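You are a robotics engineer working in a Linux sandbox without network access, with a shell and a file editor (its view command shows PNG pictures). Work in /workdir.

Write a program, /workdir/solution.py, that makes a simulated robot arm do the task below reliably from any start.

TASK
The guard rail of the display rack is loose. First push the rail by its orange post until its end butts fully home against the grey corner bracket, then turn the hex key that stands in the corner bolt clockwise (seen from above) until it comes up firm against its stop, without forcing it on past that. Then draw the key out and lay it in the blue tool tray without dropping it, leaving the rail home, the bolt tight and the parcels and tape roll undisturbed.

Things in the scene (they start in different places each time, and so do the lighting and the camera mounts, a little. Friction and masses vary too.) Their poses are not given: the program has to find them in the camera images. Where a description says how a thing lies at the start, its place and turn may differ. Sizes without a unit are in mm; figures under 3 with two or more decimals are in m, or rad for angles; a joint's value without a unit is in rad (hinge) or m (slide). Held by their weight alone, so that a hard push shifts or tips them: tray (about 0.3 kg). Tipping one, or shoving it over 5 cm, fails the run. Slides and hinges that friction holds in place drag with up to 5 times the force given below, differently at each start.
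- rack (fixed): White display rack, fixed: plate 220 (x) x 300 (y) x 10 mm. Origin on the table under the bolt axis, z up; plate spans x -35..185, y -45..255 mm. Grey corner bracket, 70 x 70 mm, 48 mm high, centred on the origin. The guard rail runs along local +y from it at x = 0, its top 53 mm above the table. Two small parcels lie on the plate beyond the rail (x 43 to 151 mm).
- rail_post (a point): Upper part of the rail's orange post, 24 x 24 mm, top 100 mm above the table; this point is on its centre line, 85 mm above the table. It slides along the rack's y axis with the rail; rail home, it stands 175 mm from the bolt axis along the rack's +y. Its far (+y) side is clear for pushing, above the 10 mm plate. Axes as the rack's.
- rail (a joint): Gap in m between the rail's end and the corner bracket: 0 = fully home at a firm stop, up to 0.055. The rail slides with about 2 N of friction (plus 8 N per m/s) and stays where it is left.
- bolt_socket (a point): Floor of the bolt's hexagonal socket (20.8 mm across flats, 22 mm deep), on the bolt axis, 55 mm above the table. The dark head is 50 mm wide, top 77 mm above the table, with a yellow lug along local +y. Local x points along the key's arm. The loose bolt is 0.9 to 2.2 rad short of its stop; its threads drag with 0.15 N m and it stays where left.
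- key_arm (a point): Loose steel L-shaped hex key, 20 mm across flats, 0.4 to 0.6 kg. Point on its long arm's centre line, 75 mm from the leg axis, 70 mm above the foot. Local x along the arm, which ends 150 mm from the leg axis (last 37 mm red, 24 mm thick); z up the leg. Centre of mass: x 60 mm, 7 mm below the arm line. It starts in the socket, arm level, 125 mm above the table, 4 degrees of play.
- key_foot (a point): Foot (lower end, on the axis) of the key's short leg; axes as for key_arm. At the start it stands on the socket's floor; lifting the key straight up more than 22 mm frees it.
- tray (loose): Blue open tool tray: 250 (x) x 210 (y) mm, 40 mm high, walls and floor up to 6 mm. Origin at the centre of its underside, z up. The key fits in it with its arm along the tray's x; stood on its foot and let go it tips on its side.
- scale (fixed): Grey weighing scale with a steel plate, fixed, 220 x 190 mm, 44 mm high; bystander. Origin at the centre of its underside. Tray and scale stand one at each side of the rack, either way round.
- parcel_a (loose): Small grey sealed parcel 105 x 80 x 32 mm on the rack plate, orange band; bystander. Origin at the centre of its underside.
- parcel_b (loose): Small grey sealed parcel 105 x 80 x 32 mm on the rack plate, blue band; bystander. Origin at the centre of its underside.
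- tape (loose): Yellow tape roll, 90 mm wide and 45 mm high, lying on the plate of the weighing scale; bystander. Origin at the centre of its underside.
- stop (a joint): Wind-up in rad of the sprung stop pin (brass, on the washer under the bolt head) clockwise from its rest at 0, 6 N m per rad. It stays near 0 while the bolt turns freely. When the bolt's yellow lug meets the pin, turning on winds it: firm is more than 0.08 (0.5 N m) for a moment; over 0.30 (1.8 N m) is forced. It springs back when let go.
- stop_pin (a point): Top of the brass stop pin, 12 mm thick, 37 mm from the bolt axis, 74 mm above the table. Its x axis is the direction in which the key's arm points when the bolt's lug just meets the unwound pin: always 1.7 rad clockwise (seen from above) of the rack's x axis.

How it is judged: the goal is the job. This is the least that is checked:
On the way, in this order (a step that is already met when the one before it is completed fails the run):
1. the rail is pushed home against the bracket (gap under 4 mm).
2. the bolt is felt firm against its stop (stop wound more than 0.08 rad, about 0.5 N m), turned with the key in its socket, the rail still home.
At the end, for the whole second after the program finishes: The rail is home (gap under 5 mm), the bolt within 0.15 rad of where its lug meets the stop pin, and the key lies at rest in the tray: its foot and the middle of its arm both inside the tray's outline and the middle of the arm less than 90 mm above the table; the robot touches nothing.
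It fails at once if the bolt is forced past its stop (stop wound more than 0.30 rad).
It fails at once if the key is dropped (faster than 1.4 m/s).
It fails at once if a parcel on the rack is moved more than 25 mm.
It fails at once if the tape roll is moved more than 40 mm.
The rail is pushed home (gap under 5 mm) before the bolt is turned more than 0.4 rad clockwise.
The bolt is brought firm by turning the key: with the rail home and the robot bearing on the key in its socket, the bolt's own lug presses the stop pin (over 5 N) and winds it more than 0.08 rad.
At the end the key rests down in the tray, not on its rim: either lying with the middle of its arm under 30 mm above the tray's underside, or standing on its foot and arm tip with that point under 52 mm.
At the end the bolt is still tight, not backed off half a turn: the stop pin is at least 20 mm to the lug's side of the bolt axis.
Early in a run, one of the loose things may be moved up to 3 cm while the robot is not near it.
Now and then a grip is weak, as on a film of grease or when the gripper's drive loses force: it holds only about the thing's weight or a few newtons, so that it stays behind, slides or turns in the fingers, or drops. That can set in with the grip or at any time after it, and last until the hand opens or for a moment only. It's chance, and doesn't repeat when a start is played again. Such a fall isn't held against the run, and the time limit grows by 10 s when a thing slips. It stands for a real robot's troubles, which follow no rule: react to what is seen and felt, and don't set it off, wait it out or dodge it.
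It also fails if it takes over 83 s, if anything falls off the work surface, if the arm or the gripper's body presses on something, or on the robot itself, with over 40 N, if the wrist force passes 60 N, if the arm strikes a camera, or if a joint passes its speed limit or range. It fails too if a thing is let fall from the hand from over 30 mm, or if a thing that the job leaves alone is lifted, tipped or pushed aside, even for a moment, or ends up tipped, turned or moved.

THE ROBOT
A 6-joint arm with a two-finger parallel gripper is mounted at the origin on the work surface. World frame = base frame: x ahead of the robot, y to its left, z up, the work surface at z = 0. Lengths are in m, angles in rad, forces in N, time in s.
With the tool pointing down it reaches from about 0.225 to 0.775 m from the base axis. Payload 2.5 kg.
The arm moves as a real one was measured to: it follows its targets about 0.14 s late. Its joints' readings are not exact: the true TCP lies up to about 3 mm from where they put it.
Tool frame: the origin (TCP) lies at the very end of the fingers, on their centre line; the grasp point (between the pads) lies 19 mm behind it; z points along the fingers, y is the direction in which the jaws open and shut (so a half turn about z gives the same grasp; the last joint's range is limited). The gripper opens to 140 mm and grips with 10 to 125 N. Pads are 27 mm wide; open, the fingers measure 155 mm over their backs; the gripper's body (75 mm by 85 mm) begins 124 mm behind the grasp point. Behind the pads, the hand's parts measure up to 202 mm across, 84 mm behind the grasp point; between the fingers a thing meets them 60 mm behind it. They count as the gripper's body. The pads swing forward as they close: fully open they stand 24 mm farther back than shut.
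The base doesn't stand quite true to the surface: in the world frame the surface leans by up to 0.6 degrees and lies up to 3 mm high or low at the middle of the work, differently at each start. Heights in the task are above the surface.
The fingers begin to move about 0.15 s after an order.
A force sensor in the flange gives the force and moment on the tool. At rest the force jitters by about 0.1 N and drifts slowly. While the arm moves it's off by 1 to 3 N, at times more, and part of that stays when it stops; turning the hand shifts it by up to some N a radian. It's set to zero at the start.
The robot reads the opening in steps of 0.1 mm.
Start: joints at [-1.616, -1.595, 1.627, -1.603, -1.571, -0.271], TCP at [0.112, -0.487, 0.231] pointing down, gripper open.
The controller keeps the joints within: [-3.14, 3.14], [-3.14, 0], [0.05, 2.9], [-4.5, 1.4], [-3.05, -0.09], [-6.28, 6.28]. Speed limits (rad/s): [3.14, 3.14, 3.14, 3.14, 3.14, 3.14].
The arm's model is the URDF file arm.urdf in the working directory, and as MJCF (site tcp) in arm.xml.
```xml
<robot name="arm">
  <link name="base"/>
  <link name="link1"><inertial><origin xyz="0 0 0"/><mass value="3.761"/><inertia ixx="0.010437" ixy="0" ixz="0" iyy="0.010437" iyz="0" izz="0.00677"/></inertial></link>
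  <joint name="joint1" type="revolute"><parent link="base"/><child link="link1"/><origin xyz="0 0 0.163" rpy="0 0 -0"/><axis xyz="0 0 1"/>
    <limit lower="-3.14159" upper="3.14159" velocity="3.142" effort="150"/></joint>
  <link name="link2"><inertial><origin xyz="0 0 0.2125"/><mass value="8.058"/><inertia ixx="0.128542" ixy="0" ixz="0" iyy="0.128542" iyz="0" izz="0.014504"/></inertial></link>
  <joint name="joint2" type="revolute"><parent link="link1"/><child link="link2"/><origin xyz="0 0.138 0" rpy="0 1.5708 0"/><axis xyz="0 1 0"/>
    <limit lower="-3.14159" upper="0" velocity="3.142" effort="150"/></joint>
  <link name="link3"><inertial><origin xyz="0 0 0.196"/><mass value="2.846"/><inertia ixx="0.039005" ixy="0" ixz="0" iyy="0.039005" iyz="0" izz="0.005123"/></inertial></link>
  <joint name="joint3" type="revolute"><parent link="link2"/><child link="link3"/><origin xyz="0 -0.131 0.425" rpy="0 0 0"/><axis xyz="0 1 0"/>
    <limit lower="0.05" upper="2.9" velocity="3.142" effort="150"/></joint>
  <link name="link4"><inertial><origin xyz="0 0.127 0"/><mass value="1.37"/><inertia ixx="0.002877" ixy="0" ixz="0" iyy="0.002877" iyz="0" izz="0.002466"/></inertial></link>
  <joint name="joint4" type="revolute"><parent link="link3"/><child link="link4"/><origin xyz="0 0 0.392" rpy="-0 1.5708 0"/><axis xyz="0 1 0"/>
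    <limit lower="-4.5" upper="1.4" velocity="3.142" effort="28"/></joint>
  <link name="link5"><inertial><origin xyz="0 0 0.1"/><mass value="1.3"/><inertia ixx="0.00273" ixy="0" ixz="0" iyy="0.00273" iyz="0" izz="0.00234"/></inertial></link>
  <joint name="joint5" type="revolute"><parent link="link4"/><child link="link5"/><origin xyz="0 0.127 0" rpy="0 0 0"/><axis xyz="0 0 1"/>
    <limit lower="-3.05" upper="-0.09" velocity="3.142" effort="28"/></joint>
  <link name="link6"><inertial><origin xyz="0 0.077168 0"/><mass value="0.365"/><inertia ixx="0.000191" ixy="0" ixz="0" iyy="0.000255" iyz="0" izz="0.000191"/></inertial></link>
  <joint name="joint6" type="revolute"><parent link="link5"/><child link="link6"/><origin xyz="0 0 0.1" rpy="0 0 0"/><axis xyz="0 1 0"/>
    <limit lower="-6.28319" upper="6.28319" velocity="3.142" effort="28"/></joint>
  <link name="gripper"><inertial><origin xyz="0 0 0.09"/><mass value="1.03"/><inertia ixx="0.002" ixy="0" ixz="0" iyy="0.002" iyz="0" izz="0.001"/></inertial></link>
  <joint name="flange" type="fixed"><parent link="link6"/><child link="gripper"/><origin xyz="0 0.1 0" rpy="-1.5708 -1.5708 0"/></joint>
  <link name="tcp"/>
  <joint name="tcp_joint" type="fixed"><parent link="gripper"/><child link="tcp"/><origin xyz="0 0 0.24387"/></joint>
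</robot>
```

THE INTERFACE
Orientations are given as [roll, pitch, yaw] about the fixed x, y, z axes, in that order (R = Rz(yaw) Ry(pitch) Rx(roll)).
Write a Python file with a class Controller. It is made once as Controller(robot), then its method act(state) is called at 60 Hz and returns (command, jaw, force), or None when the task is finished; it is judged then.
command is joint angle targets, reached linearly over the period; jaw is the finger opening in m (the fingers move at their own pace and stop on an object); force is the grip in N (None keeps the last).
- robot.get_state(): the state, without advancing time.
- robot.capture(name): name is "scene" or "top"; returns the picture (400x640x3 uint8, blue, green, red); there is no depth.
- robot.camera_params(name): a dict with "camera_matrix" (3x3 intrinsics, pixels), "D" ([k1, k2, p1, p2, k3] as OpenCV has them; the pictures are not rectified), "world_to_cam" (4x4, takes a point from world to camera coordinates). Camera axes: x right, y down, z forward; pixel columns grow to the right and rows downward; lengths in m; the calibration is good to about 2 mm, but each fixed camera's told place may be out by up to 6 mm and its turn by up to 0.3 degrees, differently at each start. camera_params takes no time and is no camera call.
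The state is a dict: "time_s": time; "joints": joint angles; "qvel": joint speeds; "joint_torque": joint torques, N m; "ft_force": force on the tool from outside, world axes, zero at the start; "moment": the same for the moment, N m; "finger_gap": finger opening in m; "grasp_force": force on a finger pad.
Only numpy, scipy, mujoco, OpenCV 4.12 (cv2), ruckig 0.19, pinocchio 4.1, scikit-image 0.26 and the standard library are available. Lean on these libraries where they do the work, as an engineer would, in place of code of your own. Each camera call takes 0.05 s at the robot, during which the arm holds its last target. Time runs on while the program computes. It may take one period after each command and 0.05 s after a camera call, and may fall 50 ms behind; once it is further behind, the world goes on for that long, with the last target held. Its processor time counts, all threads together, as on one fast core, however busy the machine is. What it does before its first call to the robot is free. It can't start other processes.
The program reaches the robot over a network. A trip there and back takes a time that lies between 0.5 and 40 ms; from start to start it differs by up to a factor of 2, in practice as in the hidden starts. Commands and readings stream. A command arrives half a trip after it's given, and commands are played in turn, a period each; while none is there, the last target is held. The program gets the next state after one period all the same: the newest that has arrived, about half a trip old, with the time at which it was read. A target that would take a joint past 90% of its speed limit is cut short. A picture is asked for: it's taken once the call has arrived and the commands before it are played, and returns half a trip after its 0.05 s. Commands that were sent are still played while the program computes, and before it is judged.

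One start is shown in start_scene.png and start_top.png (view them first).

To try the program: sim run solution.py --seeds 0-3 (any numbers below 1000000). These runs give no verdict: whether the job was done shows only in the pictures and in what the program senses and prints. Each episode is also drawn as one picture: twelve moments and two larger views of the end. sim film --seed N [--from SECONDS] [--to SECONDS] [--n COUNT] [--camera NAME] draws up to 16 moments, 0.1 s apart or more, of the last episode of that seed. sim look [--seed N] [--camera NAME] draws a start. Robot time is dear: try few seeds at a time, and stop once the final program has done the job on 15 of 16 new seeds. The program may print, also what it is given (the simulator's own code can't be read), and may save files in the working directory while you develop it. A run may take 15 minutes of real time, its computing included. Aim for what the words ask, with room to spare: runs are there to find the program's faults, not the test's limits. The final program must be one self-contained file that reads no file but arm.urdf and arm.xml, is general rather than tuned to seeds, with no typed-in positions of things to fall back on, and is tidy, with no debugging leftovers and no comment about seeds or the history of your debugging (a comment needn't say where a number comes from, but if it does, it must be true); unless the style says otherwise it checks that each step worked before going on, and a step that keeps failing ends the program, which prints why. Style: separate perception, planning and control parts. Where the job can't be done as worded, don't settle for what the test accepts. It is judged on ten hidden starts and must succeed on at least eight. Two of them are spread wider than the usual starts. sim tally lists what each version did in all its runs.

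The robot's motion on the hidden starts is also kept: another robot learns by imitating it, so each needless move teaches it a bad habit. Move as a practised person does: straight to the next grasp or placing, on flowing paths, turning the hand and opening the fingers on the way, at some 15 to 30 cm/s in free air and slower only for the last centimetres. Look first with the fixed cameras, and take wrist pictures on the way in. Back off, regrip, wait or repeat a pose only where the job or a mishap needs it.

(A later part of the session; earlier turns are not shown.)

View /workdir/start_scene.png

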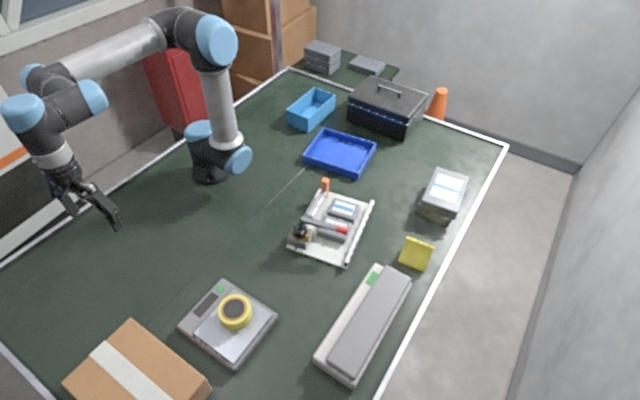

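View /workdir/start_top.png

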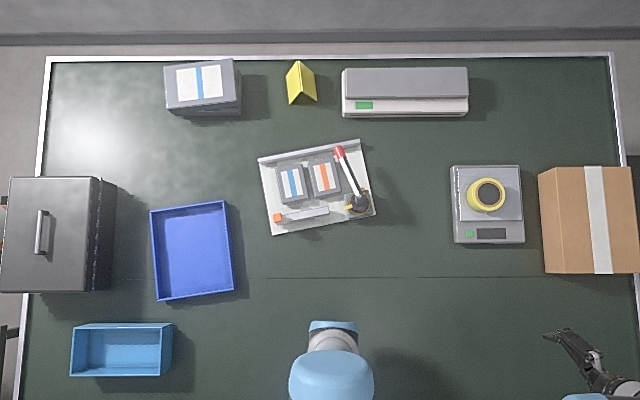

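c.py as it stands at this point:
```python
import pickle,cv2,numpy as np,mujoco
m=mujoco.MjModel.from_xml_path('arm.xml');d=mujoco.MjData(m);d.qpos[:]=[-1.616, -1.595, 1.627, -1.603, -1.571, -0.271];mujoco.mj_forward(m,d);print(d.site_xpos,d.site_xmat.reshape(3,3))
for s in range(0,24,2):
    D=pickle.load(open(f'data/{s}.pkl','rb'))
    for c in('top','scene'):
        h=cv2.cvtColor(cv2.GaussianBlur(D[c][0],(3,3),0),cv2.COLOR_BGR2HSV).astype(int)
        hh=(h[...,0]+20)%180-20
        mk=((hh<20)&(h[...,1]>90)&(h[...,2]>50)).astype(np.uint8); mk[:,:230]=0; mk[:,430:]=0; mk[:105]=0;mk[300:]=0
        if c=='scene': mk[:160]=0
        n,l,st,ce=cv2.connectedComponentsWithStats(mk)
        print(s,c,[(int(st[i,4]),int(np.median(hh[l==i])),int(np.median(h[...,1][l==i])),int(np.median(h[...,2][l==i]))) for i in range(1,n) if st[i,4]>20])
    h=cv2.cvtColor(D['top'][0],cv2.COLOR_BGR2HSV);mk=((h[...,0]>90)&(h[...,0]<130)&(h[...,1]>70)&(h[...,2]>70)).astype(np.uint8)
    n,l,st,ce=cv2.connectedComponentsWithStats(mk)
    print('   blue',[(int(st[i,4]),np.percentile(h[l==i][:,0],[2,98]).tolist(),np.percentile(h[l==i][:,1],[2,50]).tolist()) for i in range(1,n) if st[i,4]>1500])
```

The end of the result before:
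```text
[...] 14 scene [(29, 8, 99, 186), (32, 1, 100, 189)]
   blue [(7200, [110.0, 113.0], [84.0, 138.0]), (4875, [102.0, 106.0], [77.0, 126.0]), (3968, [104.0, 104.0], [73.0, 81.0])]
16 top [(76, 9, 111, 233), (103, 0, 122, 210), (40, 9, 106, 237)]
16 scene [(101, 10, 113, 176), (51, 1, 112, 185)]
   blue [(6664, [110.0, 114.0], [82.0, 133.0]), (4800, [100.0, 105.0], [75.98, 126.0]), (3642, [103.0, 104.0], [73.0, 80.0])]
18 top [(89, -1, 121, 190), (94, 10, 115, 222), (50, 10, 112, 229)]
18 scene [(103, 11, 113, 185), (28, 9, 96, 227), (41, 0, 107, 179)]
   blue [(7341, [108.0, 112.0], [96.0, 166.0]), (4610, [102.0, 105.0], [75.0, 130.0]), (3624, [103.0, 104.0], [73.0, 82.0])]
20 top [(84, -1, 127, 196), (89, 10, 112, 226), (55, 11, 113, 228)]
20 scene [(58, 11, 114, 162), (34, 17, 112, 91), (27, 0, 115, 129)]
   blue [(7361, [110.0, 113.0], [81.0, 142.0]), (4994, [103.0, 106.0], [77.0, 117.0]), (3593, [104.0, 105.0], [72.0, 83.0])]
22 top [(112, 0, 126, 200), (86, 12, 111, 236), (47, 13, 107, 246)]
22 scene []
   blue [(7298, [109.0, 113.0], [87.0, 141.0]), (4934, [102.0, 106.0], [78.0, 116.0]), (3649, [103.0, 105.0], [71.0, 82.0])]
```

```bash
cd /workdir; mkdir -p parts; cat > parts/a_head.py <<'E'
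"""Push the guard rail home, tighten the corner bolt with its hex key and lay the key in the tray.

Perception  finds the rack, post, key and tray in the fixed cameras' pictures.
Planning    turns what was found into hand poses and smooth paths.
Control     follows the paths, yields to contact forces and checks each step.
"""
import os
from collections import deque
from dataclasses import dataclass

import cv2
import mujoco
import numpy as np
from scipy.interpolate import BSpline
from scipy.ndimage import map_coordinates
from scipy.optimize import least_squares
from scipy.spatial.transform import Rotation

cv2.setNumThreads(1)

# Sizes of the things, in m and rad.
PLATE_LOW, PLATE_HIGH = np.array([-0.035, -0.045]), np.array([0.185, 0.255])
PLATE_HEIGHT = 0.010
POST_HOME, POST_HALF, POST_TOP, POST_POINT = 0.175, 0.012, 0.100, 0.085
RAIL_TRAVEL = 0.055
STOP_ANGLE, STOP_STIFFNESS = -1.7, 6.0
SOCKET_DEPTH = 0.022
KEY_HEIGHT = 0.125                      # of the arm's centre line, key in the socket
KEY_ARM, KEY_LEG, KEY_RADIUS = 0.150, 0.070, 0.010
KEY_RED, KEY_RED_RADIUS = 0.1315, 0.012  # middle of the red end, from the leg axis
KEY_BALANCE = 0.060                     # centre of mass, from the leg axis
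TRAY_HALF, TRAY_HEIGHT, TRAY_FLOOR = np.array([0.125, 0.105]), 0.040, 0.006

UP = np.array([0.0, 0.0, 1.0])


class Failure(Exception):
    """A step that cannot be made to work; the text says why."""


def wrap(angle, period=2 * np.pi):
    return (angle + period / 2) % period - period / 2


def heading(angle):
    return np.array([np.cos(angle), np.sin(angle), 0.0])


def bearing(vector):
    return np.arctan2(vector[1], vector[0])


def level(vector):
    return np.array([vector[0], vector[1], 0.0])


@dataclass
class Frame:
    """An upright frame on the table."""
    x: float
    y: float
    yaw: float

    def world(self, local):
        c, s = np.cos(self.yaw), np.sin(self.yaw)
        return np.asarray(local) @ np.array([[c, s, 0], [-s, c, 0], [0, 0, 1]]) + [self.x, self.y, 0]

    def local(self, world):
        c, s = np.cos(self.yaw), np.sin(self.yaw)
        return (np.asarray(world) - [self.x, self.y, 0]) @ np.array([[c, -s, 0], [s, c, 0], [0, 0, 1]])


E
cat > parts/b_perc.py <<'E'
# ---------------------------------------------------------------------------------------------
# Perception
# ---------------------------------------------------------------------------------------------

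RED, ORANGE, BLUE = (-8, 4), (6, 16), (107, 122)    # OpenCV hue ranges


class View:
    """One picture with its camera's geometry."""

    def __init__(self, robot, name):
        self.image = robot.capture(name)
        params = robot.camera_params(name)
        self.matrix = np.asarray(params["camera_matrix"], float)
        self.distortion = np.asarray(params["D"], float)
        pose = np.asarray(params["world_to_cam"], float)
        self.rotation, self.translation = pose[:3, :3], pose[:3, 3]
        self.centre = -self.rotation.T @ self.translation
        self.smooth = cv2.GaussianBlur(self.image, (3, 3), 0)
        self.hsv = cv2.cvtColor(self.smooth, cv2.COLOR_BGR2HSV)

    def project(self, points):
        local = np.asarray(points) @ self.rotation.T + self.translation
        xy = local[..., :2] / local[..., 2:]
        r2 = (xy ** 2).sum(-1, keepdims=True)
        k1, k2, _, _, k3 = self.distortion
        return xy * (1 + r2 * (k1 + r2 * (k2 + r2 * k3))) * np.diag(self.matrix)[:2] + self.matrix[:2, 2]

    def rays(self, pixels):
        pixels = np.asarray(pixels, float)
        xy = cv2.undistortPoints(pixels.reshape(-1, 1, 2), self.matrix, self.distortion)[:, 0]
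        return (np.c_[xy, np.ones(len(xy))] @ self.rotation).reshape(pixels.shape[:-1] + (3,))

    def at_height(self, pixels, z):
        rays = self.rays(pixels)
        return self.centre + rays * (z - self.centre[2]) / rays[..., 2:]

    def sample(self, channel, points):
        pixels = self.project(points)
        return map_coordinates(channel, [pixels[..., 1], pixels[..., 0]], order=1, mode="nearest")

    def mask(self, hues, saturation=65):
        hue = (self.hsv[..., 0].astype(np.int16) - hues[0]) % 180
        return (hue <= hues[1] - hues[0]) & (self.hsv[..., 1] >= saturation) & (self.hsv[..., 2] >= 35)

    def blobs(self, hues, smallest, largest, saturation=65):
        """Centres, in pixels, of the patches of one colour with an area in the given range."""
        mask = cv2.morphologyEx(self.mask(hues, saturation).astype(np.uint8), cv2.MORPH_OPEN, np.ones((3, 3)))
        _, _, stats, centres = cv2.connectedComponentsWithStats(mask)
        area = stats[1:, cv2.CC_STAT_AREA]
        return centres[1:][(area >= smallest) & (area <= largest)]

    def brightness(self):
        return np.log(self.smooth.min(axis=2).astype(np.float32) + 10)

    def blueness(self):
        blue, green, red = cv2.split(self.smooth.astype(np.float32))
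        return blue - np.maximum(green, red)


def outline(low, high, sides, count):
    """Points along sides of a rectangle, given as (axis, sign), and their outward normals."""
    points, normals = [], []
    for axis, sign in sides:
        side = np.zeros((count, 3))
        side[:, axis] = high[axis] if sign > 0 else low[axis]
        side[:, 1 - axis] = np.linspace(low[1 - axis] + 0.012, high[1 - axis] - 0.012, count)
        points.append(side)
        normals.append(np.tile(sign * np.eye(3)[axis], (count, 1)))
    return np.vstack(points), np.vstack(normals)


def fit_outline(view, channel, frame, points, normals, height, contrast, reaches):
    """Fit a box's silhouette to where `channel` falls off. Returns the frame and which points fit."""
    for reach in reaches:
        facing = ((frame.local(view.centre) - points) * normals).sum(1) > 0
        edge = points + np.outer(np.where(facing, 0.0, height), UP)
        steps = np.arange(-reach, reach, 0.0005)
        profile = view.sample(channel, frame.world(edge[:, None] + normals[:, None] * steps[:, None]))
        fall = profile[:, :-12] - profile[:, 12:]
        seen = fall.max(1) > contrast
        if seen.sum() < 12:
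            return frame, np.zeros(len(points), bool)
        found = frame.world(edge + normals * steps[6:-6][fall.argmax(1), None])

        def misfit(pose):
            return ((Frame(*pose).local(found) - edge) * normals).sum(1)

        pose = least_squares(lambda p: misfit(p)[seen], [frame.x, frame.y, frame.yaw],
                             loss="cauchy", f_scale=0.002, x_scale=[1, 1, 8], max_nfev=15).x
        frame = Frame(*pose)
    return frame, seen & (np.abs(misfit(pose)) < 0.004)


def find_rack(view):
    """The rack's frame: the white plate's outline, searched for around each orange patch."""
    channel = view.brightness()
    sides = [(0, -1), (1, -1), (1, 1)]
    points, normals = outline(PLATE_LOW, PLATE_HIGH, sides, 8)
    probes = np.stack([points - 0.007 * normals, points + 0.007 * normals]) + PLATE_HEIGHT * UP
    offsets = POST_HOME + np.linspace(0, RAIL_TRAVEL, 9)
    probes = probes[None] - offsets[:, None, None, None] * [0, 1, 0]
    yaws = np.arange(-np.pi, np.pi, 0.04)
    turned = np.stack([Frame(0, 0, yaw).world(probes) for yaw in yaws])
    tips = [view.at_height(pixel, KEY_HEIGHT) for pixel in view.blobs(RED, 25, 250)]
    best_score, best = -np.inf, None
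    for pixel in view.blobs(ORANGE, 25, 220):
        post = level(view.at_height(pixel, POST_POINT))
        if not any(np.linalg.norm(level(tip) - post) < 0.4 for tip in tips):
            continue
        values = view.sample(channel, turned + post)
        score = np.clip(values[:, :, 0] - values[:, :, 1], -0.6, 0.6).mean(-1)
        i, j = np.unravel_index(score.argmax(), score.shape)
        if score[i, j] > best_score:
            origin = post - offsets[j] * heading(yaws[i] + np.pi / 2)
            best_score, best = score[i, j], Frame(origin[0], origin[1], yaws[i])
    if best is None:
        return None
    points, normals = outline(PLATE_LOW, PLATE_HIGH, sides, 30)
    rack, fits = fit_outline(view, channel, best, points, normals, PLATE_HEIGHT, 0.15, (0.016, 0.008))
    return rack if fits.mean() > 0.5 else None


def find_rail_gap(view, rack):
    """How far the rail stands from home, or None if its post is not seen."""
    for pixel in view.blobs(ORANGE, 25, 220):
        x, y, _ = rack.local(view.at_height(pixel, POST_POINT))
        if abs(x) < 0.015 and -0.012 < y - POST_HOME < RAIL_TRAVEL + 0.015:
            return y - POST_HOME
    return None


def find_key_angle(view, rack):
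    """World direction of the arm of the key standing in the socket, or None."""
    for pixel in view.blobs(RED, 25, 250):
        arm = level(view.at_height(pixel, KEY_HEIGHT)) - rack.world([0, 0, 0])
        if abs(np.linalg.norm(arm) - KEY_RED) < 0.018:
            return bearing(arm)
    return None


def fit_tray(view, guess, reaches):
    """The tray's frame near a guess, or None unless both a long and a short side are seen."""
    points, normals = outline(-TRAY_HALF, TRAY_HALF, [(0, -1), (0, 1), (1, -1), (1, 1)], 20)
    channel = np.minimum(view.blueness(), 40) * cv2.dilate(view.mask(BLUE, 45).astype(np.uint8), np.ones((5, 5)))
    tray, fits = fit_outline(view, channel, guess, points, normals, TRAY_HEIGHT, 12, reaches)
    short, long = fits.reshape(2, -1).sum(1)
    return tray if min(short, long) >= 10 and fits.mean() > 0.4 else None


def find_tray(view):
    """The tray's frame: the deep blue patch of the tray's size."""
    mask = cv2.morphologyEx(view.mask(BLUE, 55).astype(np.uint8), cv2.MORPH_OPEN, np.ones((3, 3)))
    contours, _ = cv2.findContours(mask, cv2.RETR_EXTERNAL, cv2.CHAIN_APPROX_SIMPLE)
    for contour in sorted(contours, key=cv2.contourArea, reverse=True)[:3]:
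        rim = view.at_height(contour[:, 0], TRAY_HEIGHT)[:, :2]
        (x, y), size, degrees = cv2.minAreaRect(rim.astype(np.float32))
        if np.abs(np.sort(size)[::-1] - 2 * TRAY_HALF).max() < 0.05:
            yaw = np.radians(degrees) + (0 if size[0] > size[1] else np.pi / 2)
            tray = fit_tray(view, Frame(x, y, wrap(yaw, np.pi)), (0.025, 0.010))
            if tray is not None:
                return tray
    return None


E
cat > tp.py <<'E'
import pickle,time
exec(open('parts/a_head.py').read()+open('parts/b_perc.py').read())
class Rb:
    def __init__(s,d): s.d=d
    def capture(s,n): return s.d[n][0]
    def camera_params(s,n): return s.d[n+'_p']
tiles=[]
for s in range(24):
    rb=Rb(pickle.load(open(f'data/{s}.pkl','rb')))
    t=time.process_time(); v=View(rb,'top'); r=find_rack(v); g=find_rail_gap(v,r); k=find_key_angle(v,r); tr=find_tray(v); t=time.process_time()-t
    w=View(rb,'scene'); tip=r.world([0,0,.125])+KEY_RED*heading(k)
    def res(v,col,p):
        b=v.blobs(col,10,300,55)
        if not len(b): return None
        q=v.at_height(b,p[2])-p; return np.round(q[np.linalg.norm(q,axis=1).argmin()][:2]*1e3,1)
    post=r.world([0,.175+g,.085]); t2=fit_tray(w,tr,(.045,.012))
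    print(s,'%.3f %.3f %.2f gap %.3f key %.2f'%(r.x,r.y,r.yaw,g,k-r.yaw+1.7),'tray %.3f %.3f %.2f'%(tr.x,tr.y,tr.yaw),'t %.2f'%t,res(v,RED,tip),res(v,ORANGE,post),'| scene',res(w,RED,tip),res(w,ORANGE,post),t2 and np.round([(t2.x-tr.x)*1e3,(t2.y-tr.y)*1e3,t2.yaw-tr.yaw],2))
    im=cv2.resize(v.image,None,fx=4,fy=4,interpolation=cv2.INTER_CUBIC)
    P=lambda p:np.int32(v.project(p)*4+1.5)
    cv2.polylines(im,[P(r.world([[-.035,-.045,.01],[.185,-.045,.01],[.185,.255,.01],[-.035,.255,.01]]))],True,(0,0,255))
    a=np.linspace(0,6.28,30);cv2.polylines(im,[P(r.world(np.c_[.025*np.cos(a),.025*np.sin(a),a*0+.077]))],True,(0,255,0))
    cv2.polylines(im,[P(np.array([r.world([0,0,.125]),tip]))],True,(0,255,255))
    c=P(r.world([.075,.1,.03]));tiles.append(im[c[1]-240:c[1]+240,c[0]-300:c[0]+300])
cv2.imwrite('pics/t.png',np.vstack([np.hstack(tiles[i:i+3]) for i in range(0,9,3)]))
E
python tp.py
```

View /workdir/pics/t.png

```text
0 0.573 -0.114 -0.22 gap 0.048 key 1.61 tray 0.408 -0.319 0.03 t 0.16 [ 5.1 -1.7] [-1.6 -0.4] | scene [  3.8 -10. ] [-9.   0.6] [-18.31   3.15  -0.  ]
1 0.600 0.024 0.20 gap 0.033 key 1.61 tray 0.446 -0.403 0.14 t 0.17 [2.8 0.7] [-2.4 -1.3] | scene [ 20.9 -29.2] [  9.3 -12.4] [ 4.16 -6.5  -0.  ]
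2 0.484 -0.207 -0.18 gap 0.041 key 1.27 tray 0.503 0.365 -0.05 t 0.16 [ 3.7 -2.7] [-0.1  0.1] | scene [  7.6 -14.6] [-5.8  0.9] [-11.49  15.13   0.  ]
3 0.519 -0.060 0.04 gap 0.027 key 1.87 tray 0.417 0.440 0.11 t 0.15 [4.9 1.4] [-0.6  0.4] | scene [ 12.9 -18.3] [ 0.2 -2.6] None
4 0.582 -0.094 -0.19 gap 0.043 key 2.06 tray 0.512 0.431 -0.00 t 0.15 [3. 1.] [-1.6  0.1] | scene [ 13.8 -11.8] [-2.7  2.8] None
5 0.577 -0.067 -0.10 gap 0.026 key 0.94 tray 0.417 -0.295 0.05 t 0.15 [ 2.3 -2.3] [-0.8 -0.4] | scene [  9.9 -20.8] [-0.7 -4.1] [ 0.88 -1.32  0.  ]
6 0.456 -0.023 -0.05 gap 0.057 key 1.80 tray 0.482 0.426 0.08 t 0.15 [6.9 0.7] [2.8 0.6] | scene [ 18.7 -16. ] [ 6.3 -1.8] None
7 0.533 -0.037 -0.12 gap 0.034 key 1.94 tray 0.423 -0.402 -0.14 t 0.14 [2.8 0.1] [-0.5 -0.1] | scene [ 12.6 -13.6] [-1.6  1.6] [-4.51  2.5   0.  ]
8 0.520 -0.053 0.12 gap 0.050 key 1.04 tray 0.429 0.358 -0.14 t 0.15 [ 4.1 -2.3] [ 0.4 -0.7] | scene [ 22.9 -20.7] [ 13.  -14.7] None
9 0.588 -0.112 0.12 gap 0.046 key 0.94 tray 0.399 -0.329 0.12 t 0.15 [ 4.  -2.9] [ 0.5 -0.4] | scene [  0.7 -14.8] [-6.9 -1.4] [-9.07  6.9  -0.01]
10 0.586 -0.121 -0.16 gap 0.040 key 1.45 tray 0.356 -0.374 -0.00 t 0.15 [ 3.4 -1.5] [-0.3  0.2] | scene [16.7 -5.6] [4.2 4. ] [2.03 5.52 0.01]
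11 0.495 -0.103 -0.20 gap 0.029 key 2.16 tray 0.511 0.383 -0.05 t 0.14 [5.  1.7] [-0.3  0.1] | scene [ 17.5 -20.1] [ 3.5 -9. ] [ 1.78 -1.77 -0.03]
12 0.503 -0.130 -0.14 gap 0.035 key 2.09 tray 0.566 0.326 -0.13 t 0.15 [4.7 1.9] [-0.1 -0.1] | scene [ 16.2 -18.7] [  7.7 -11. ] [ 9.44 -8.7  -0.  ]
Traceback (most recent call last):
  File "/workdir/tp.py", line 16, in <module>
    post=r.world([0,.175+g,.085]); t2=fit_tray(w,tr,(.045,.012))
                                      ~~~~~~~~^^^^^^^^^^^^^^^^^^
  File "<string>", line 218, in fit_tray
  File "<string>", line 148, in fit_outline
AttributeError: 'NoneType' object has no attribute 'local'
```

```text
The path /workdir/pics/t.png does not exist. Please provide a valid path.
```

```bash
cd /workdir; cat > tp2.py <<'E'
exec(open('tp.py').read().split('tiles=[]')[0])
tiles=[]
for s in (2,5,7,10):
    rb=Rb(pickle.load(open(f'data/{s}.pkl','rb')))
    v=View(rb,'top'); r=find_rack(v); g=find_rail_gap(v,r); k=find_key_angle(v,r); row=[]
    for v in (v,View(rb,'scene')):
        S=8
        im=cv2.resize(v.image,None,fx=S,fy=S,interpolation=cv2.INTER_CUBIC)
        P=lambda p:np.int32(v.project(p)*S+S/2-.5)
        cv2.polylines(im,[P(r.world([[-.035,-.045,.01],[.185,-.045,.01],[.185,.255,.01],[-.035,.255,.01]]))],True,(0,0,255))
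        a=np.linspace(0,6.28,30);cv2.polylines(im,[P(r.world(np.c_[.025*np.cos(a),.025*np.sin(a),a*0+.077]))],True,(0,255,0))
        o=r.world([0,0,.125])
        cv2.polylines(im,[P(np.array([o-.07*UP,o,o+.15*heading(k)]))],False,(0,255,255))
        c=P(r.world([.06,-.01,.08]));row.append(im[c[1]-330:c[1]+330,c[0]-230:c[0]+230])
    tiles.append(np.vstack(row))
cv2.imwrite('pics/t.png',np.hstack(tiles))
v=View(Rb(pickle.load(open(f'data/13.pkl','rb'))),'top');cv2.imwrite('pics/t2.png',np.vstack([v.image,cv2.cvtColor(v.mask(BLUE,55).astype(np.uint8)*255,8)]))
E
python tp2.py
```

View /workdir/pics/t.png

View /workdir/pics/t2.png

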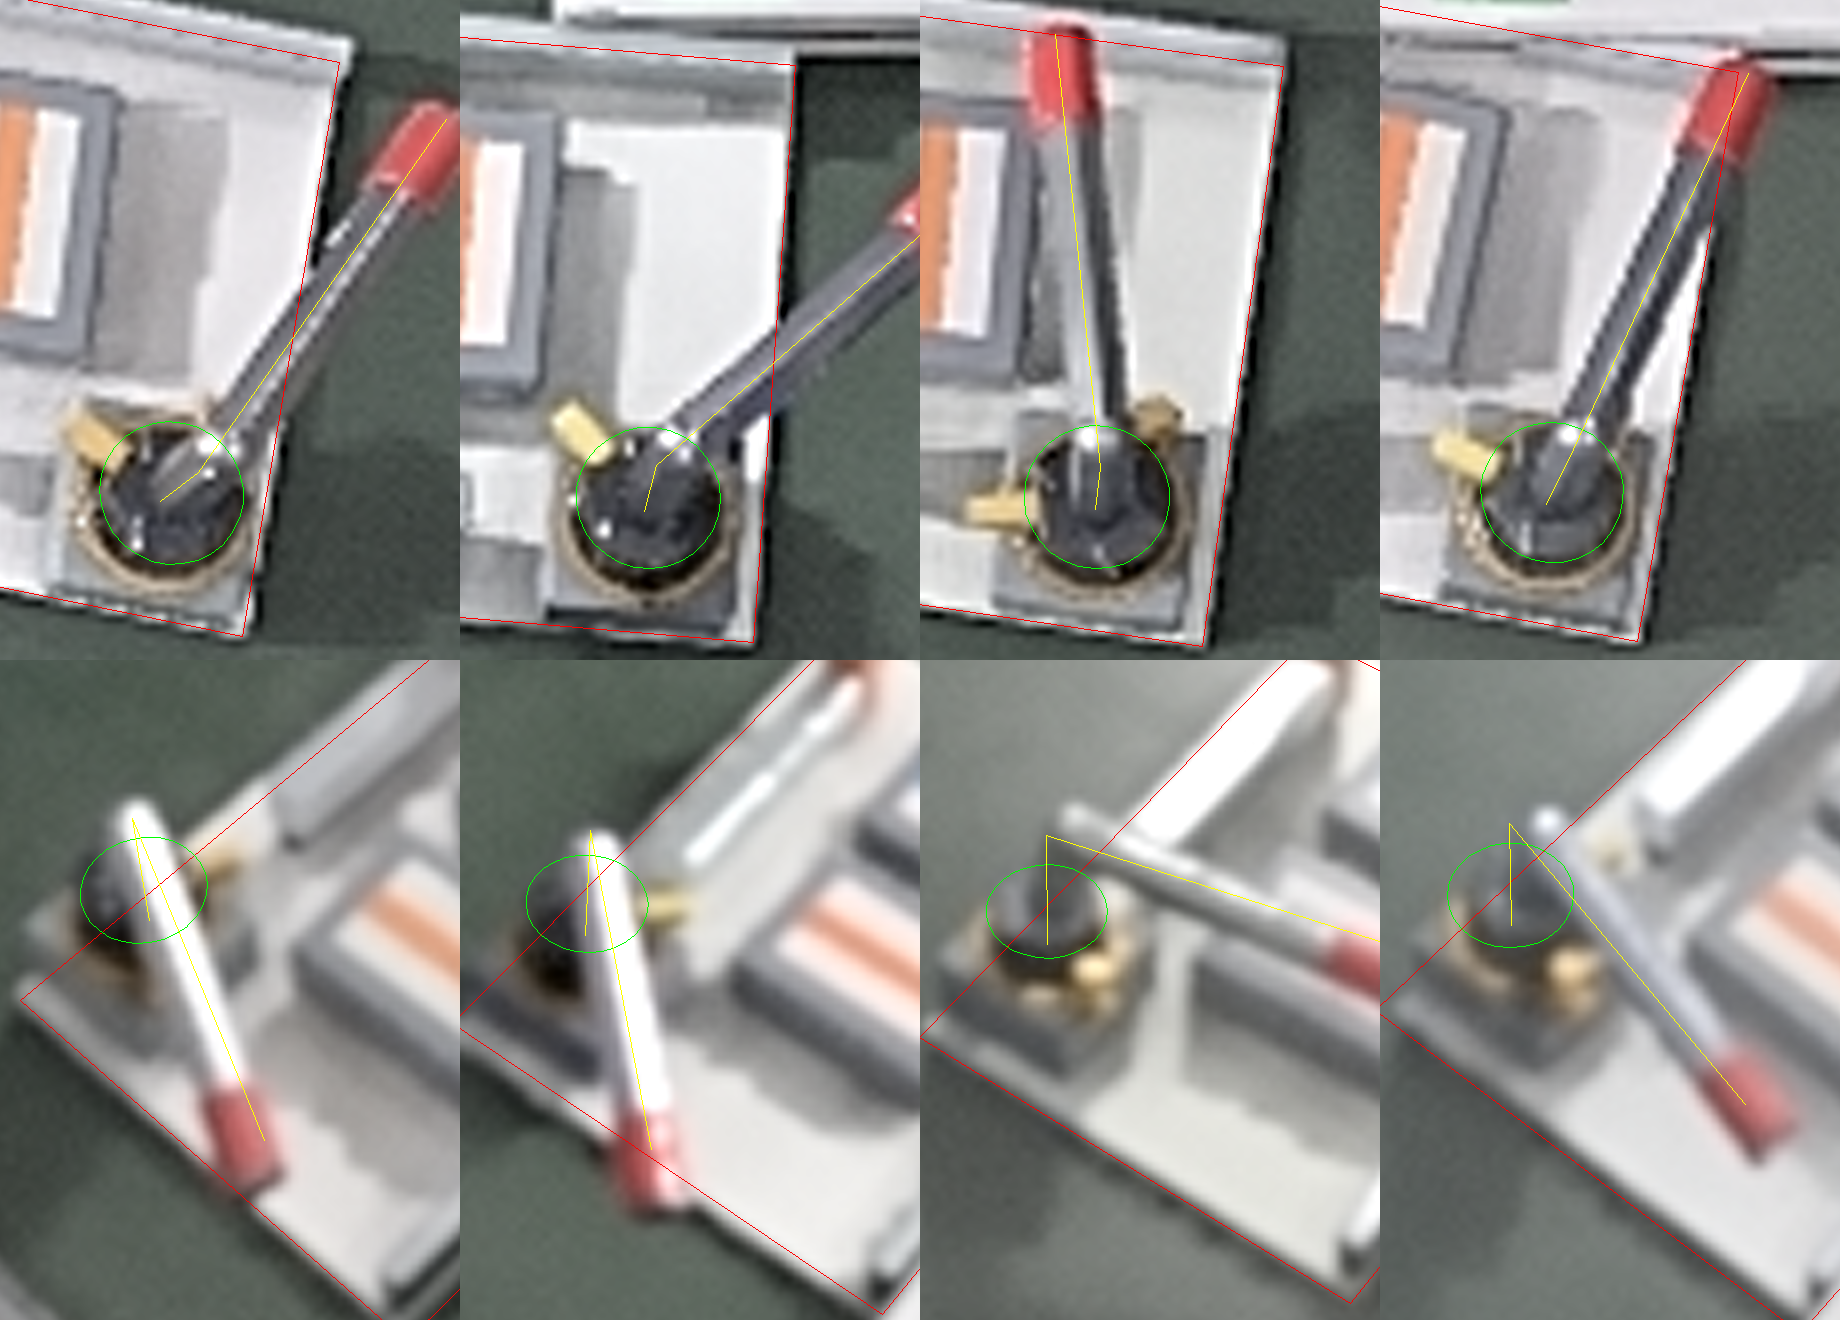

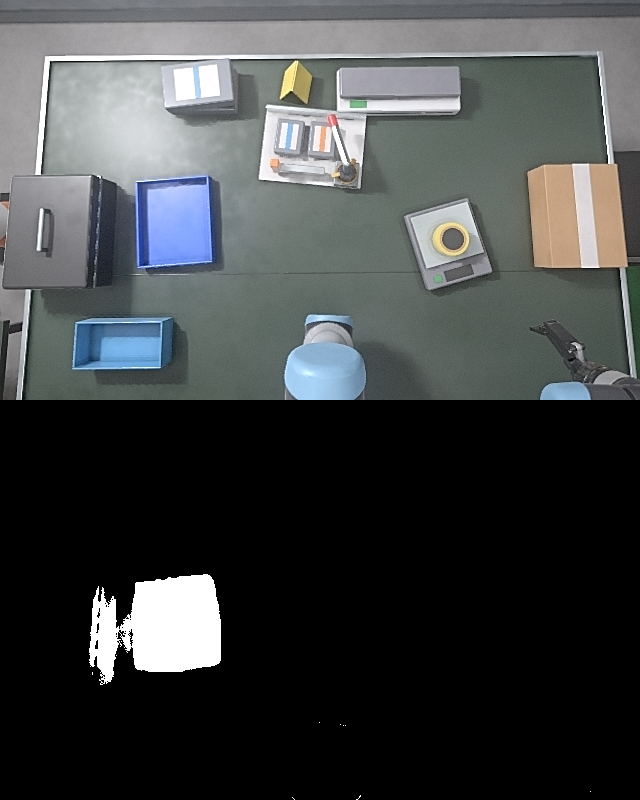

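```bash
cd /workdir; python - <<'E'
p='parts/a_head.py';t=open(p).read()
t=t.replace('''KEY_HEIGHT = 0.125                      # of the arm's centre line, key in the socket
''','''SOCKET_MIDDLE, KEY_HEIGHT = 0.066, 0.125
KEY_DROOP = 0.11                        # the arm's weight tilts the key in the socket's play
''')
t=t.replace('''@dataclass
class Frame''','''def socketed(along):
    """Radius and height of a point on the arm of the key as it hangs in the socket."""
    rise = KEY_HEIGHT - SOCKET_MIDDLE
    c, s = np.cos(KEY_DROOP), np.sin(KEY_DROOP)
    return along * c + rise * s, SOCKET_MIDDLE + rise * c - along * s


@dataclass
class Frame''')
open(p,'w').write(t)
p='parts/b_perc.py';t=open(p).read()
t=t.replace('''    for pixel in view.blobs(RED, 25, 250):
        arm = level(view.at_height(pixel, KEY_HEIGHT)) - rack.world([0, 0, 0])
        if abs(np.linalg.norm(arm) - KEY_RED) < 0.018:''','''    radius, height = socketed(KEY_RED)
    for pixel in view.blobs(RED, 25, 250):
        arm = level(view.at_height(pixel, height)) - rack.world([0, 0, 0])
        if abs(np.linalg.norm(arm) - radius) < 0.018:''')
t=t.replace("mask = cv2.morphologyEx(view.mask(BLUE, 55).astype(np.uint8), cv2.MORPH_OPEN, np.ones((3, 3)))",
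"mask = (view.mask(BLUE, 45) & (view.blueness() > 28)).astype(np.uint8)\n    mask = cv2.morphologyEx(mask, cv2.MORPH_OPEN, np.ones((5, 5)))")
open(p,'w').write(t)
t=open('tp.py').read().replace("tip=r.world([0,0,.125])+KEY_RED*heading(k)","tip=r.world([0,0,socketed(KEY_RED)[1]])+socketed(KEY_RED)[0]*heading(k)");open('tp.py','w').write(t)
E
python tp.py
cat > parts/c_plan.py <<'E'
# ---------------------------------------------------------------------------------------------
# Planning
#
# A hand pose is [x, y, z, yaw, roll, pitch]: the TCP, and the turn Rz(yaw) Rx(roll) Ry(pitch)
# away from pointing straight down with the jaws along y.
# ---------------------------------------------------------------------------------------------

PERIOD = 1 / 60
FREE_SPEED, ACCELERATION = 0.29, 0.7
TURN_LEVER = 0.19                       # m of path that one rad of hand turn counts for


def pose_at(position, yaw, roll=0.0, pitch=0.0):
    return np.array([*position, yaw, roll, pitch])


def shifted(pose, offset):
    return np.r_[pose[:3] + offset, pose[3:]]


def attitude(pose):
    return Rotation.from_euler("ZXY", pose[3:]).as_matrix()


def nearest(angle, reference, period=2 * np.pi):
    return reference + wrap(angle - reference, period)


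class Arm:
    """Forward and inverse kinematics of the TCP."""

    DOWN = np.diag([1.0, -1.0, -1.0])

    def __init__(self):
        beside = os.path.join(os.path.dirname(os.path.abspath(globals().get("__file__", "."))), "arm.xml")
        self.model = mujoco.MjModel.from_xml_path("arm.xml" if os.path.exists("arm.xml") else beside)
        self.data = mujoco.MjData(self.model)
        self.jacobian = np.zeros((6, 6))

    def forward(self, joints):
        self.data.qpos[:] = joints
        mujoco.mj_kinematics(self.model, self.data)
        return self.data.site_xpos[0].copy(), self.data.site_xmat[0].reshape(3, 3) @ self.DOWN

    def pose(self, joints):
        position, rotation = self.forward(joints)
        return np.r_[position, Rotation.from_matrix(rotation).as_euler("ZXY")]

    def inverse(self, pose, joints, iterations=3):
        """Joints for a pose, on the same branch as the given ones."""
        goal = attitude(pose)
        for _ in range(iterations):
            position, rotation = self.forward(joints)
            error = np.r_[pose[:3] - position, Rotation.from_matrix(goal @ rotation.T).as_rotvec()]
            mujoco.mj_comPos(self.model, self.data)
            mujoco.mj_jacSite(self.model, self.data, self.jacobian[:3], self.jacobian[3:], 0)
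            step = self.jacobian.T @ np.linalg.solve(self.jacobian @ self.jacobian.T + 1e-5 * np.eye(6), error)
            joints = np.clip(joints + np.clip(step, -0.3, 0.3), *self.model.jnt_range.T)
        return joints


def plan_path(poses, rounding=(), speed=FREE_SPEED, start_speed=0.0, end_speed=0.0, last=(0.0, FREE_SPEED)):
    """One pose per period along a polyline with rounded corners.

    `rounding` is the distance from each inner pose at which its corner begins;
    `last` is a final stretch and the speed it is limited to.
    """
    scale = np.array([1, 1, 1, TURN_LEVER, TURN_LEVER, TURN_LEVER])
    corners = np.array(poses) * scale
    points = [corners[:1]]
    t = np.linspace(0, 1, 40)[:, None]
    for corner, after, radius in zip(corners[1:], corners[2:], rounding):
        ends = [corner + (other - corner) * min(share, radius / max(np.linalg.norm((other - corner)[:3]), 1e-6))
                for other, share in ((points[-1][-1], 1.0), (after, 0.9))]
        points.append((1 - t) ** 2 * ends[0] + 2 * t * (1 - t) * corner + t ** 2 * ends[1])
    points = np.vstack(points + [corners[-1:]])
    along = np.r_[0, np.cumsum(np.linalg.norm(np.diff(points, axis=0), axis=1))]
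    if along[-1] < 1e-4:
        return np.array(poses[-1:])
    s = np.linspace(0, along[-1], max(8, int(along[-1] / 0.002)))
    points = np.stack([np.interp(s, along, column) for column in points.T], axis=1)
    curvature = np.linalg.norm(np.gradient(np.gradient(points, s, axis=0), s, axis=0), axis=1)
    limit = np.minimum(speed, np.sqrt(1.3 * ACCELERATION / (curvature + 1e-6)))
    limit = np.where(s > s[-1] - last[0], np.minimum(limit, last[1]), limit)
    limit[0], limit[-1] = start_speed, end_speed
    gain = 2 * ACCELERATION * s
    rising = np.minimum.accumulate(limit ** 2 - gain) + gain
    falling = np.minimum.accumulate((limit ** 2 + gain)[::-1])[::-1] - gain
    v = np.sqrt(np.maximum(np.minimum(rising, falling), 0))
    times = np.r_[0, np.cumsum(2 * np.diff(s) / (v[1:] + v[:-1]))]
    ticks = np.linspace(0, times[-1], int(np.ceil(times[-1] / PERIOD)) + 1)[1:]
    travelled = CubicHermiteSpline(times, s, v)(ticks)
    return np.stack([np.interp(travelled, s, column) for column in points.T], axis=1) / scale


E
sed -i 's/import BSpline/import CubicHermiteSpline/' parts/a_head.py
cat > parts/x_exp.py <<'E'
import pickle
class Controller:
    def __init__(s, robot):
        s.robot=robot; s.arm=Arm(); st=robot.get_state(); s.q=np.array(st['joints']); s.pose=s.arm.pose(s.q)
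        s.jaw=0.14; s.grip=40; s.log=[]; s.tag='a'; s.job=s.run()
    def act(s,st):
        s.st=st; s.F=np.array(st['ft_force']); s.M=np.array(st['moment'])
        try: next(s.job)
        except StopIteration:
            pickle.dump(s.log,open('logs/%s.pkl'%s.name,'wb')); print('LOG',s.name); return None
        s.q=s.arm.inverse(s.pose,s.q)
        s.log.append((s.tag,st['time_s'],s.pose.copy(),s.arm.pose(st['joints']),s.F,s.M,st['finger_gap'],st['grasp_force']))
        return s.q,s.jaw,s.grip
    def follow(s,path):
        for p in path: s.pose=p.copy(); yield
    def wait(s,t):
        for _ in range(int(t*60)): yield
    def run(s):
        v=View(s.robot,'top'); s.name='%d'%(abs(v.rotation[0,0])*1e8)
        r=find_rack(v); g=find_rail_gap(v,r); k=find_key_angle(v,r); tray=find_tray(v); print(r,g,k,tray)
        ey=heading(r.yaw+np.pi/2); face=POST_HOME+POST_HALF+0.0075
        at=lambda y,z: pose_at(r.world([0,y,z]),r.yaw)
        s.jaw=0
        yield from s.follow(plan_path([s.pose,at(face+g+.028,.19),at(face+g+.028,.072),at(face+g+.012,.072)],[.08,.02],end_speed=.03))
        s.tag='push'; F0=s.F.copy()
        for i in range(600):
            y=r.local(s.pose[:3])[1]-face
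            s.pose[:3]-=ey*(0.04 if y>.016 else .01)/60; yield
            if (s.F-F0)@ey>18 or y<-.02: break
        yield from s.wait(.4)
        print('home',r.local(s.pose[:3])[1]-face)
        s.tag='b'; rad,h=socketed(KEY_BALANCE); c=r.world([0,0,h-.016])
        G=pose_at(c+rad*heading(k),k)
        for i,p in enumerate(plan_path([s.pose,shifted(s.pose,.008*ey+.02*UP),shifted(s.pose,.008*ey+.11*UP),shifted(G,.08*UP),G],[.01,.05,.04],last=(.02,.1))):
            s.pose=p.copy()
            if p[2]>.11: s.jaw=.06
            yield
        yield from s.wait(.2)
        s.tag='close'; F0=s.F.copy(); s.jaw=0; s.grip=20
        for i in range(90):
            if i==60: s.grip=80
            c+=level(s.F-F0)*.0004/60; s.pose=pose_at(c+rad*heading(k),k); yield
        s.tag='turn'; stop=r.yaw+STOP_ANGLE; w=0
        while k>stop-.2:
            w=min(w+1.5/60,.6,max(.12,(k-stop)*2)); k-=w/60
            c+=level(s.F-F0)*.0004/60; s.pose=pose_at(c+rad*heading(k),k); yield
        yield from s.wait(.4)
        s.tag='back'
        while k<stop-.03:
            k+=.2/60
            c+=level(s.F-F0)*.0004/60; s.pose=pose_at(c+rad*heading(k),k); yield
        print('centre',r.local(c),'stop',stop)
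        s.tag='lift'
        for i in range(70):
            c+=level(s.F-F0)*.0004/60+UP*.03/60; s.pose=pose_at(c+rad*heading(k),k); yield
        s.tag='carry'
        yaw=nearest(tray.yaw,k,np.pi); side=np.sign(heading(yaw+np.pi/2)[1]*tray.y)
        G=pose_at(np.array([tray.x,tray.y,.05])-.02*heading(yaw),yaw,.35*side,.39-KEY_DROOP)
        yield from s.follow(plan_path([s.pose,shifted(s.pose,.05*UP),shifted(G,.14*UP),G],[.04,.08],end_speed=.02,last=(.015,.06)))
        s.tag='down'; F0=s.F.copy()
        for i in range(200):
            s.pose[2]-=.015/60; yield
            if s.F[2]-F0[2]>6: break
        yield from s.wait(.4)
        s.tag='open'
        for i in range(90):
            s.jaw=.02+.07*i/90; yield
        yield from s.wait(.3)
        s.tag='up'
        yield from s.follow(plan_path([s.pose,shifted(s.pose,.1*UP)]))
E
mkdir -p logs; cat parts/a_head.py parts/b_perc.py parts/c_plan.py parts/x_exp.py > exp.py; sim run exp.py --seeds 0-2; python -c "import matplotlib; print('mpl')"
```

```text
0 0.573 -0.114 -0.22 gap 0.048 key 1.61 tray 0.404 -0.319 0.03 t 0.19 [ 4.8 -1.6] [-1.6 -0.4] | scene [-5.3  0.2] [-9.   0.6] [-14.31   3.07   0.  ]
1 0.600 0.024 0.20 gap 0.033 key 1.61 tray 0.451 -0.402 0.14 t 0.17 [2.6 0.6] [-2.4 -1.3] | scene [ 11.9 -18. ] [  9.3 -12.4] [-0.92 -7.46  0.  ]
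2 0.484 -0.207 -0.18 gap 0.041 key 1.26 tray 0.503 0.365 -0.05 t 0.17 [ 3.4 -2.5] [-0.1  0.1] | scene [-2.1 -4.2] [-5.8  0.9] [-11.47  15.19   0.  ]
3 0.519 -0.060 0.04 gap 0.027 key 1.86 tray 0.417 0.440 0.11 t 0.17 [3.4 1. ] [-0.6  0.4] | scene [ 2.5 -8. ] [ 0.2 -2.6] None
4 0.582 -0.094 -0.19 gap 0.043 key 2.04 tray 0.512 0.431 -0.00 t 0.15 [2.3 0.8] [-1.6  0.1] | scene [ 4.2 -1.8] [-2.7  2.8] None
5 0.577 -0.067 -0.10 gap 0.026 key 0.95 tray 0.417 -0.295 0.05 t 0.17 [ 1.8 -1.6] [-0.8 -0.4] | scene [ 0.3 -9.5] [-0.7 -4.1] [ 1.23 -1.27  0.  ]
6 0.456 -0.023 -0.05 gap 0.057 key 1.80 tray 0.482 0.426 0.09 t 0.18 [4.4 0.5] [2.8 0.6] | scene [ 7.6 -5.6] [ 6.3 -1.8] None
7 0.533 -0.037 -0.12 gap 0.034 key 1.94 tray 0.423 -0.402 -0.14 t 0.17 [ 2.  -0.1] [-0.5 -0.1] | scene [ 2.7 -2.6] [-1.6  1.6] [-4.65  2.41  0.  ]
8 0.520 -0.053 0.12 gap 0.050 key 1.04 tray 0.429 0.358 -0.14 t 0.17 [ 2.9 -1.6] [ 0.4 -0.7] | scene [12.5 -9.3] [ 13.  -14.7] None
9 0.588 -0.112 0.12 gap 0.046 key 0.95 tray 0.398 -0.329 0.11 t 0.16 [ 3.9 -2.8] [ 0.5 -0.4] | scene [-8.5 -4.5] [-6.9 -1.4] [-8.47  7.66  0.  ]
10 0.586 -0.121 -0.16 gap 0.040 key 1.45 tray 0.356 -0.374 -0.00 t 0.18 [ 2.9 -1.3] [-0.3  0.2] | scene [7.9 4.8] [4.2 4. ] [2.01 5.64 0.01]
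11 0.495 -0.103 -0.20 gap 0.029 key 2.15 tray 0.511 0.383 -0.05 t 0.18 [3.2 1.2] [-0.3  0.1] | scene [  6.9 -10.6] [ 3.5 -9. ] [ 1.7  -1.82 -0.03]
12 0.503 -0.130 -0.14 gap 0.035 key 2.08 tray 0.566 0.326 -0.13 t 0.19 [2.8 1.4] [-0.1 -0.1] | scene [ 5.5 -9.1] [  7.7 -11. ] [ 9.44 -8.63 -0.  ]
13 0.587 -0.060 -0.11 gap 0.027 key 2.09 tray 0.451 0.438 0.06 t 0.18 [4.2 1. ] [0.6 0.5] | scene [-2.3 -7.1] [-4.3 -7.7] [1.36 2.36 0.  ]
14 0.578 -0.102 0.16 gap 0.045 key 1.50 tray 0.389 0.288 0.06 t 0.19 [ 3.7 -0. ] [ 0.4 -0.5] | scene [ 1.7 -0.3] [ 4.4 -6.2] [-1.55  8.99 -0.  ]
15 0.571 -0.063 -0.21 gap 0.041 key 1.48 tray 0.359 -0.329 0.08 t 0.18 [ 4.9 -2. ] [0.4 0.5] | scene [ 4.8 -4. ] [ 4.3 -7.1] [ 3.2  -3.34  0.  ]
16 0.455 -0.058 -0.07 gap 0.045 key 0.97 tray 0.494 0.365 -0.11 t 0.18 [ 3.2 -3.4] [ 1.5 -0.2] | scene [8.2 4. ] [12.   0.9] [ 3.58 13.86  0.  ]
17 0.574 -0.119 -0.06 gap 0.030 key 1.87 tray 0.341 -0.400 0.13 t 0.18 [ 2.4 -0.2] [ 0.8 -0. ] | scene [ 13.3 -13.2] [ 13.4 -16.5] [ 8.64 -6.44 -0.  ]
18 0.439 -0.147 -0.18 gap 0.052 key 1.51 tray 0.398 -0.397 0.13 t 0.15 [ 2.2 -0.7] [0.4 0.2] | scene [5.1 0.3] [11.6 -6.6] [ 3.83  1.58 -0.01]
19 0.464 -0.155 -0.19 gap 0.033 key 1.31 tray 0.348 0.428 0.09 t 0.17 [ 0.8 -0.5] [-0.2  0.1] | scene [-8.4 -9.3] [-8.1 -7. ] None
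20 0.480 -0.028 0.01 gap 0.038 key 1.82 tray 0.434 -0.332 0.06 t 0.18 [3.8 0.4] [0.6 0.7] | scene [ 7.5 -8. ] [ 7.7 -5.4] [2.85 3.83 0.  ]
21 0.583 -0.079 -0.19 gap 0.044 key 2.16 tray 0.342 0.293 -0.08 t 0.16 [4.2 0.6] [-0.1 -0.7] | scene [-0.1 -5.6] [-6.2 -5.3] [-11.03   5.28   0.  ]
22 0.436 -0.017 0.06 gap 0.039 key 0.97 tray 0.488 0.466 0.05 t 0.18 [ 3.1 -2.5] [ 1.2 -0.4] | scene [-0.2 -0.8] [0.3 1. ] None
23 0.571 -0.087 -0.18 gap 0.046 key 1.84 tray 0.511 -0.297 0.13 t 0.15 [3.1 0.3] [-0.4  0.5] | scene [0.1 5.5] [ 1.  -3.2] [-9.51 10.39  0.  ]
seed 0: stopped at 25.32 s: the force at the wrist passed 60 N (25.32 s)
  peaks (forces smoothed over 0.04 s; joint_speed as a share of its limit): {'wrist_N': 60.05, 'joint_speed': 0.29}
  printed:
    Frame(x=np.float64(0.5727264301688479), y=np.float64(-0.11395916666501311), yaw=np.float64(-0.21941788940807852)) 0.0484802865736893 -0.31196202083277497 Frame(x=np.float64(0.4044051715291553), y=np.float64(-0.31860619043939253), yaw=np.float64(0.03337250769853763))
    home -0.006186380092977561
    centre [0.01653472 0.00552536 0.10205671] stop -1.9194178894080784
seed 1: ran (26.97 s)
  peaks (forces smoothed over 0.04 s; joint_speed as a share of its limit): {'wrist_N': 27.58, 'joint_speed': 0.27}
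  printed:
    Frame(x=np.float64(0.5999908961122259), y=np.float64(0.024179294888603254), yaw=np.float64(0.19530655332274047)) 0.03269890498043454 0.10376066738326273 Frame(x=np.float64(0.4509761773208639), y=np.float64(-0.40227210449529155), yaw=np.float64(0.13772708451985535))
    home -0.01580109501956653
    centre [ 0.00553747 -0.01152845  0.10205671] stop -1.5046934466772595
    LOG 1993695
seed 2: ran (26.13 s)
  peaks (forces smoothed over 0.04 s; joint_speed as a share of its limit): {'wrist_N': 28.76, 'joint_speed': 0.38}
  printed:
    Frame(x=np.float64(0.484041739667401), y=np.float64(-0.20675113134544346), yaw=np.float64(-0.18419722511585307)) 0.04113599624737471 -0.6199301116672833 Frame(x=np.float64(0.5034955234419451), y=np.float64(0.3650188696642566), yaw=np.float64(-0.05232233723488836))
    home -0.00886400375262586
    centre [-0.00453559 -0.00962511  0.10205671] stop -1.884197225115853
    LOG 1439201
seed 0 drawn, picture: /workdir/pics/film_29_0.png
seed 1 drawn, picture: /workdir/pics/film_29_1.png
seed 2 drawn, picture: /workdir/pics/film_29_2.png
3 run
Traceback (most recent call last):
  File "<string>", line 1, in <module>
    import matplotlib; print('mpl')
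    ^^^^^^^^^^^^^^^^^
ModuleNotFoundError: No module named 'matplotlib'
```

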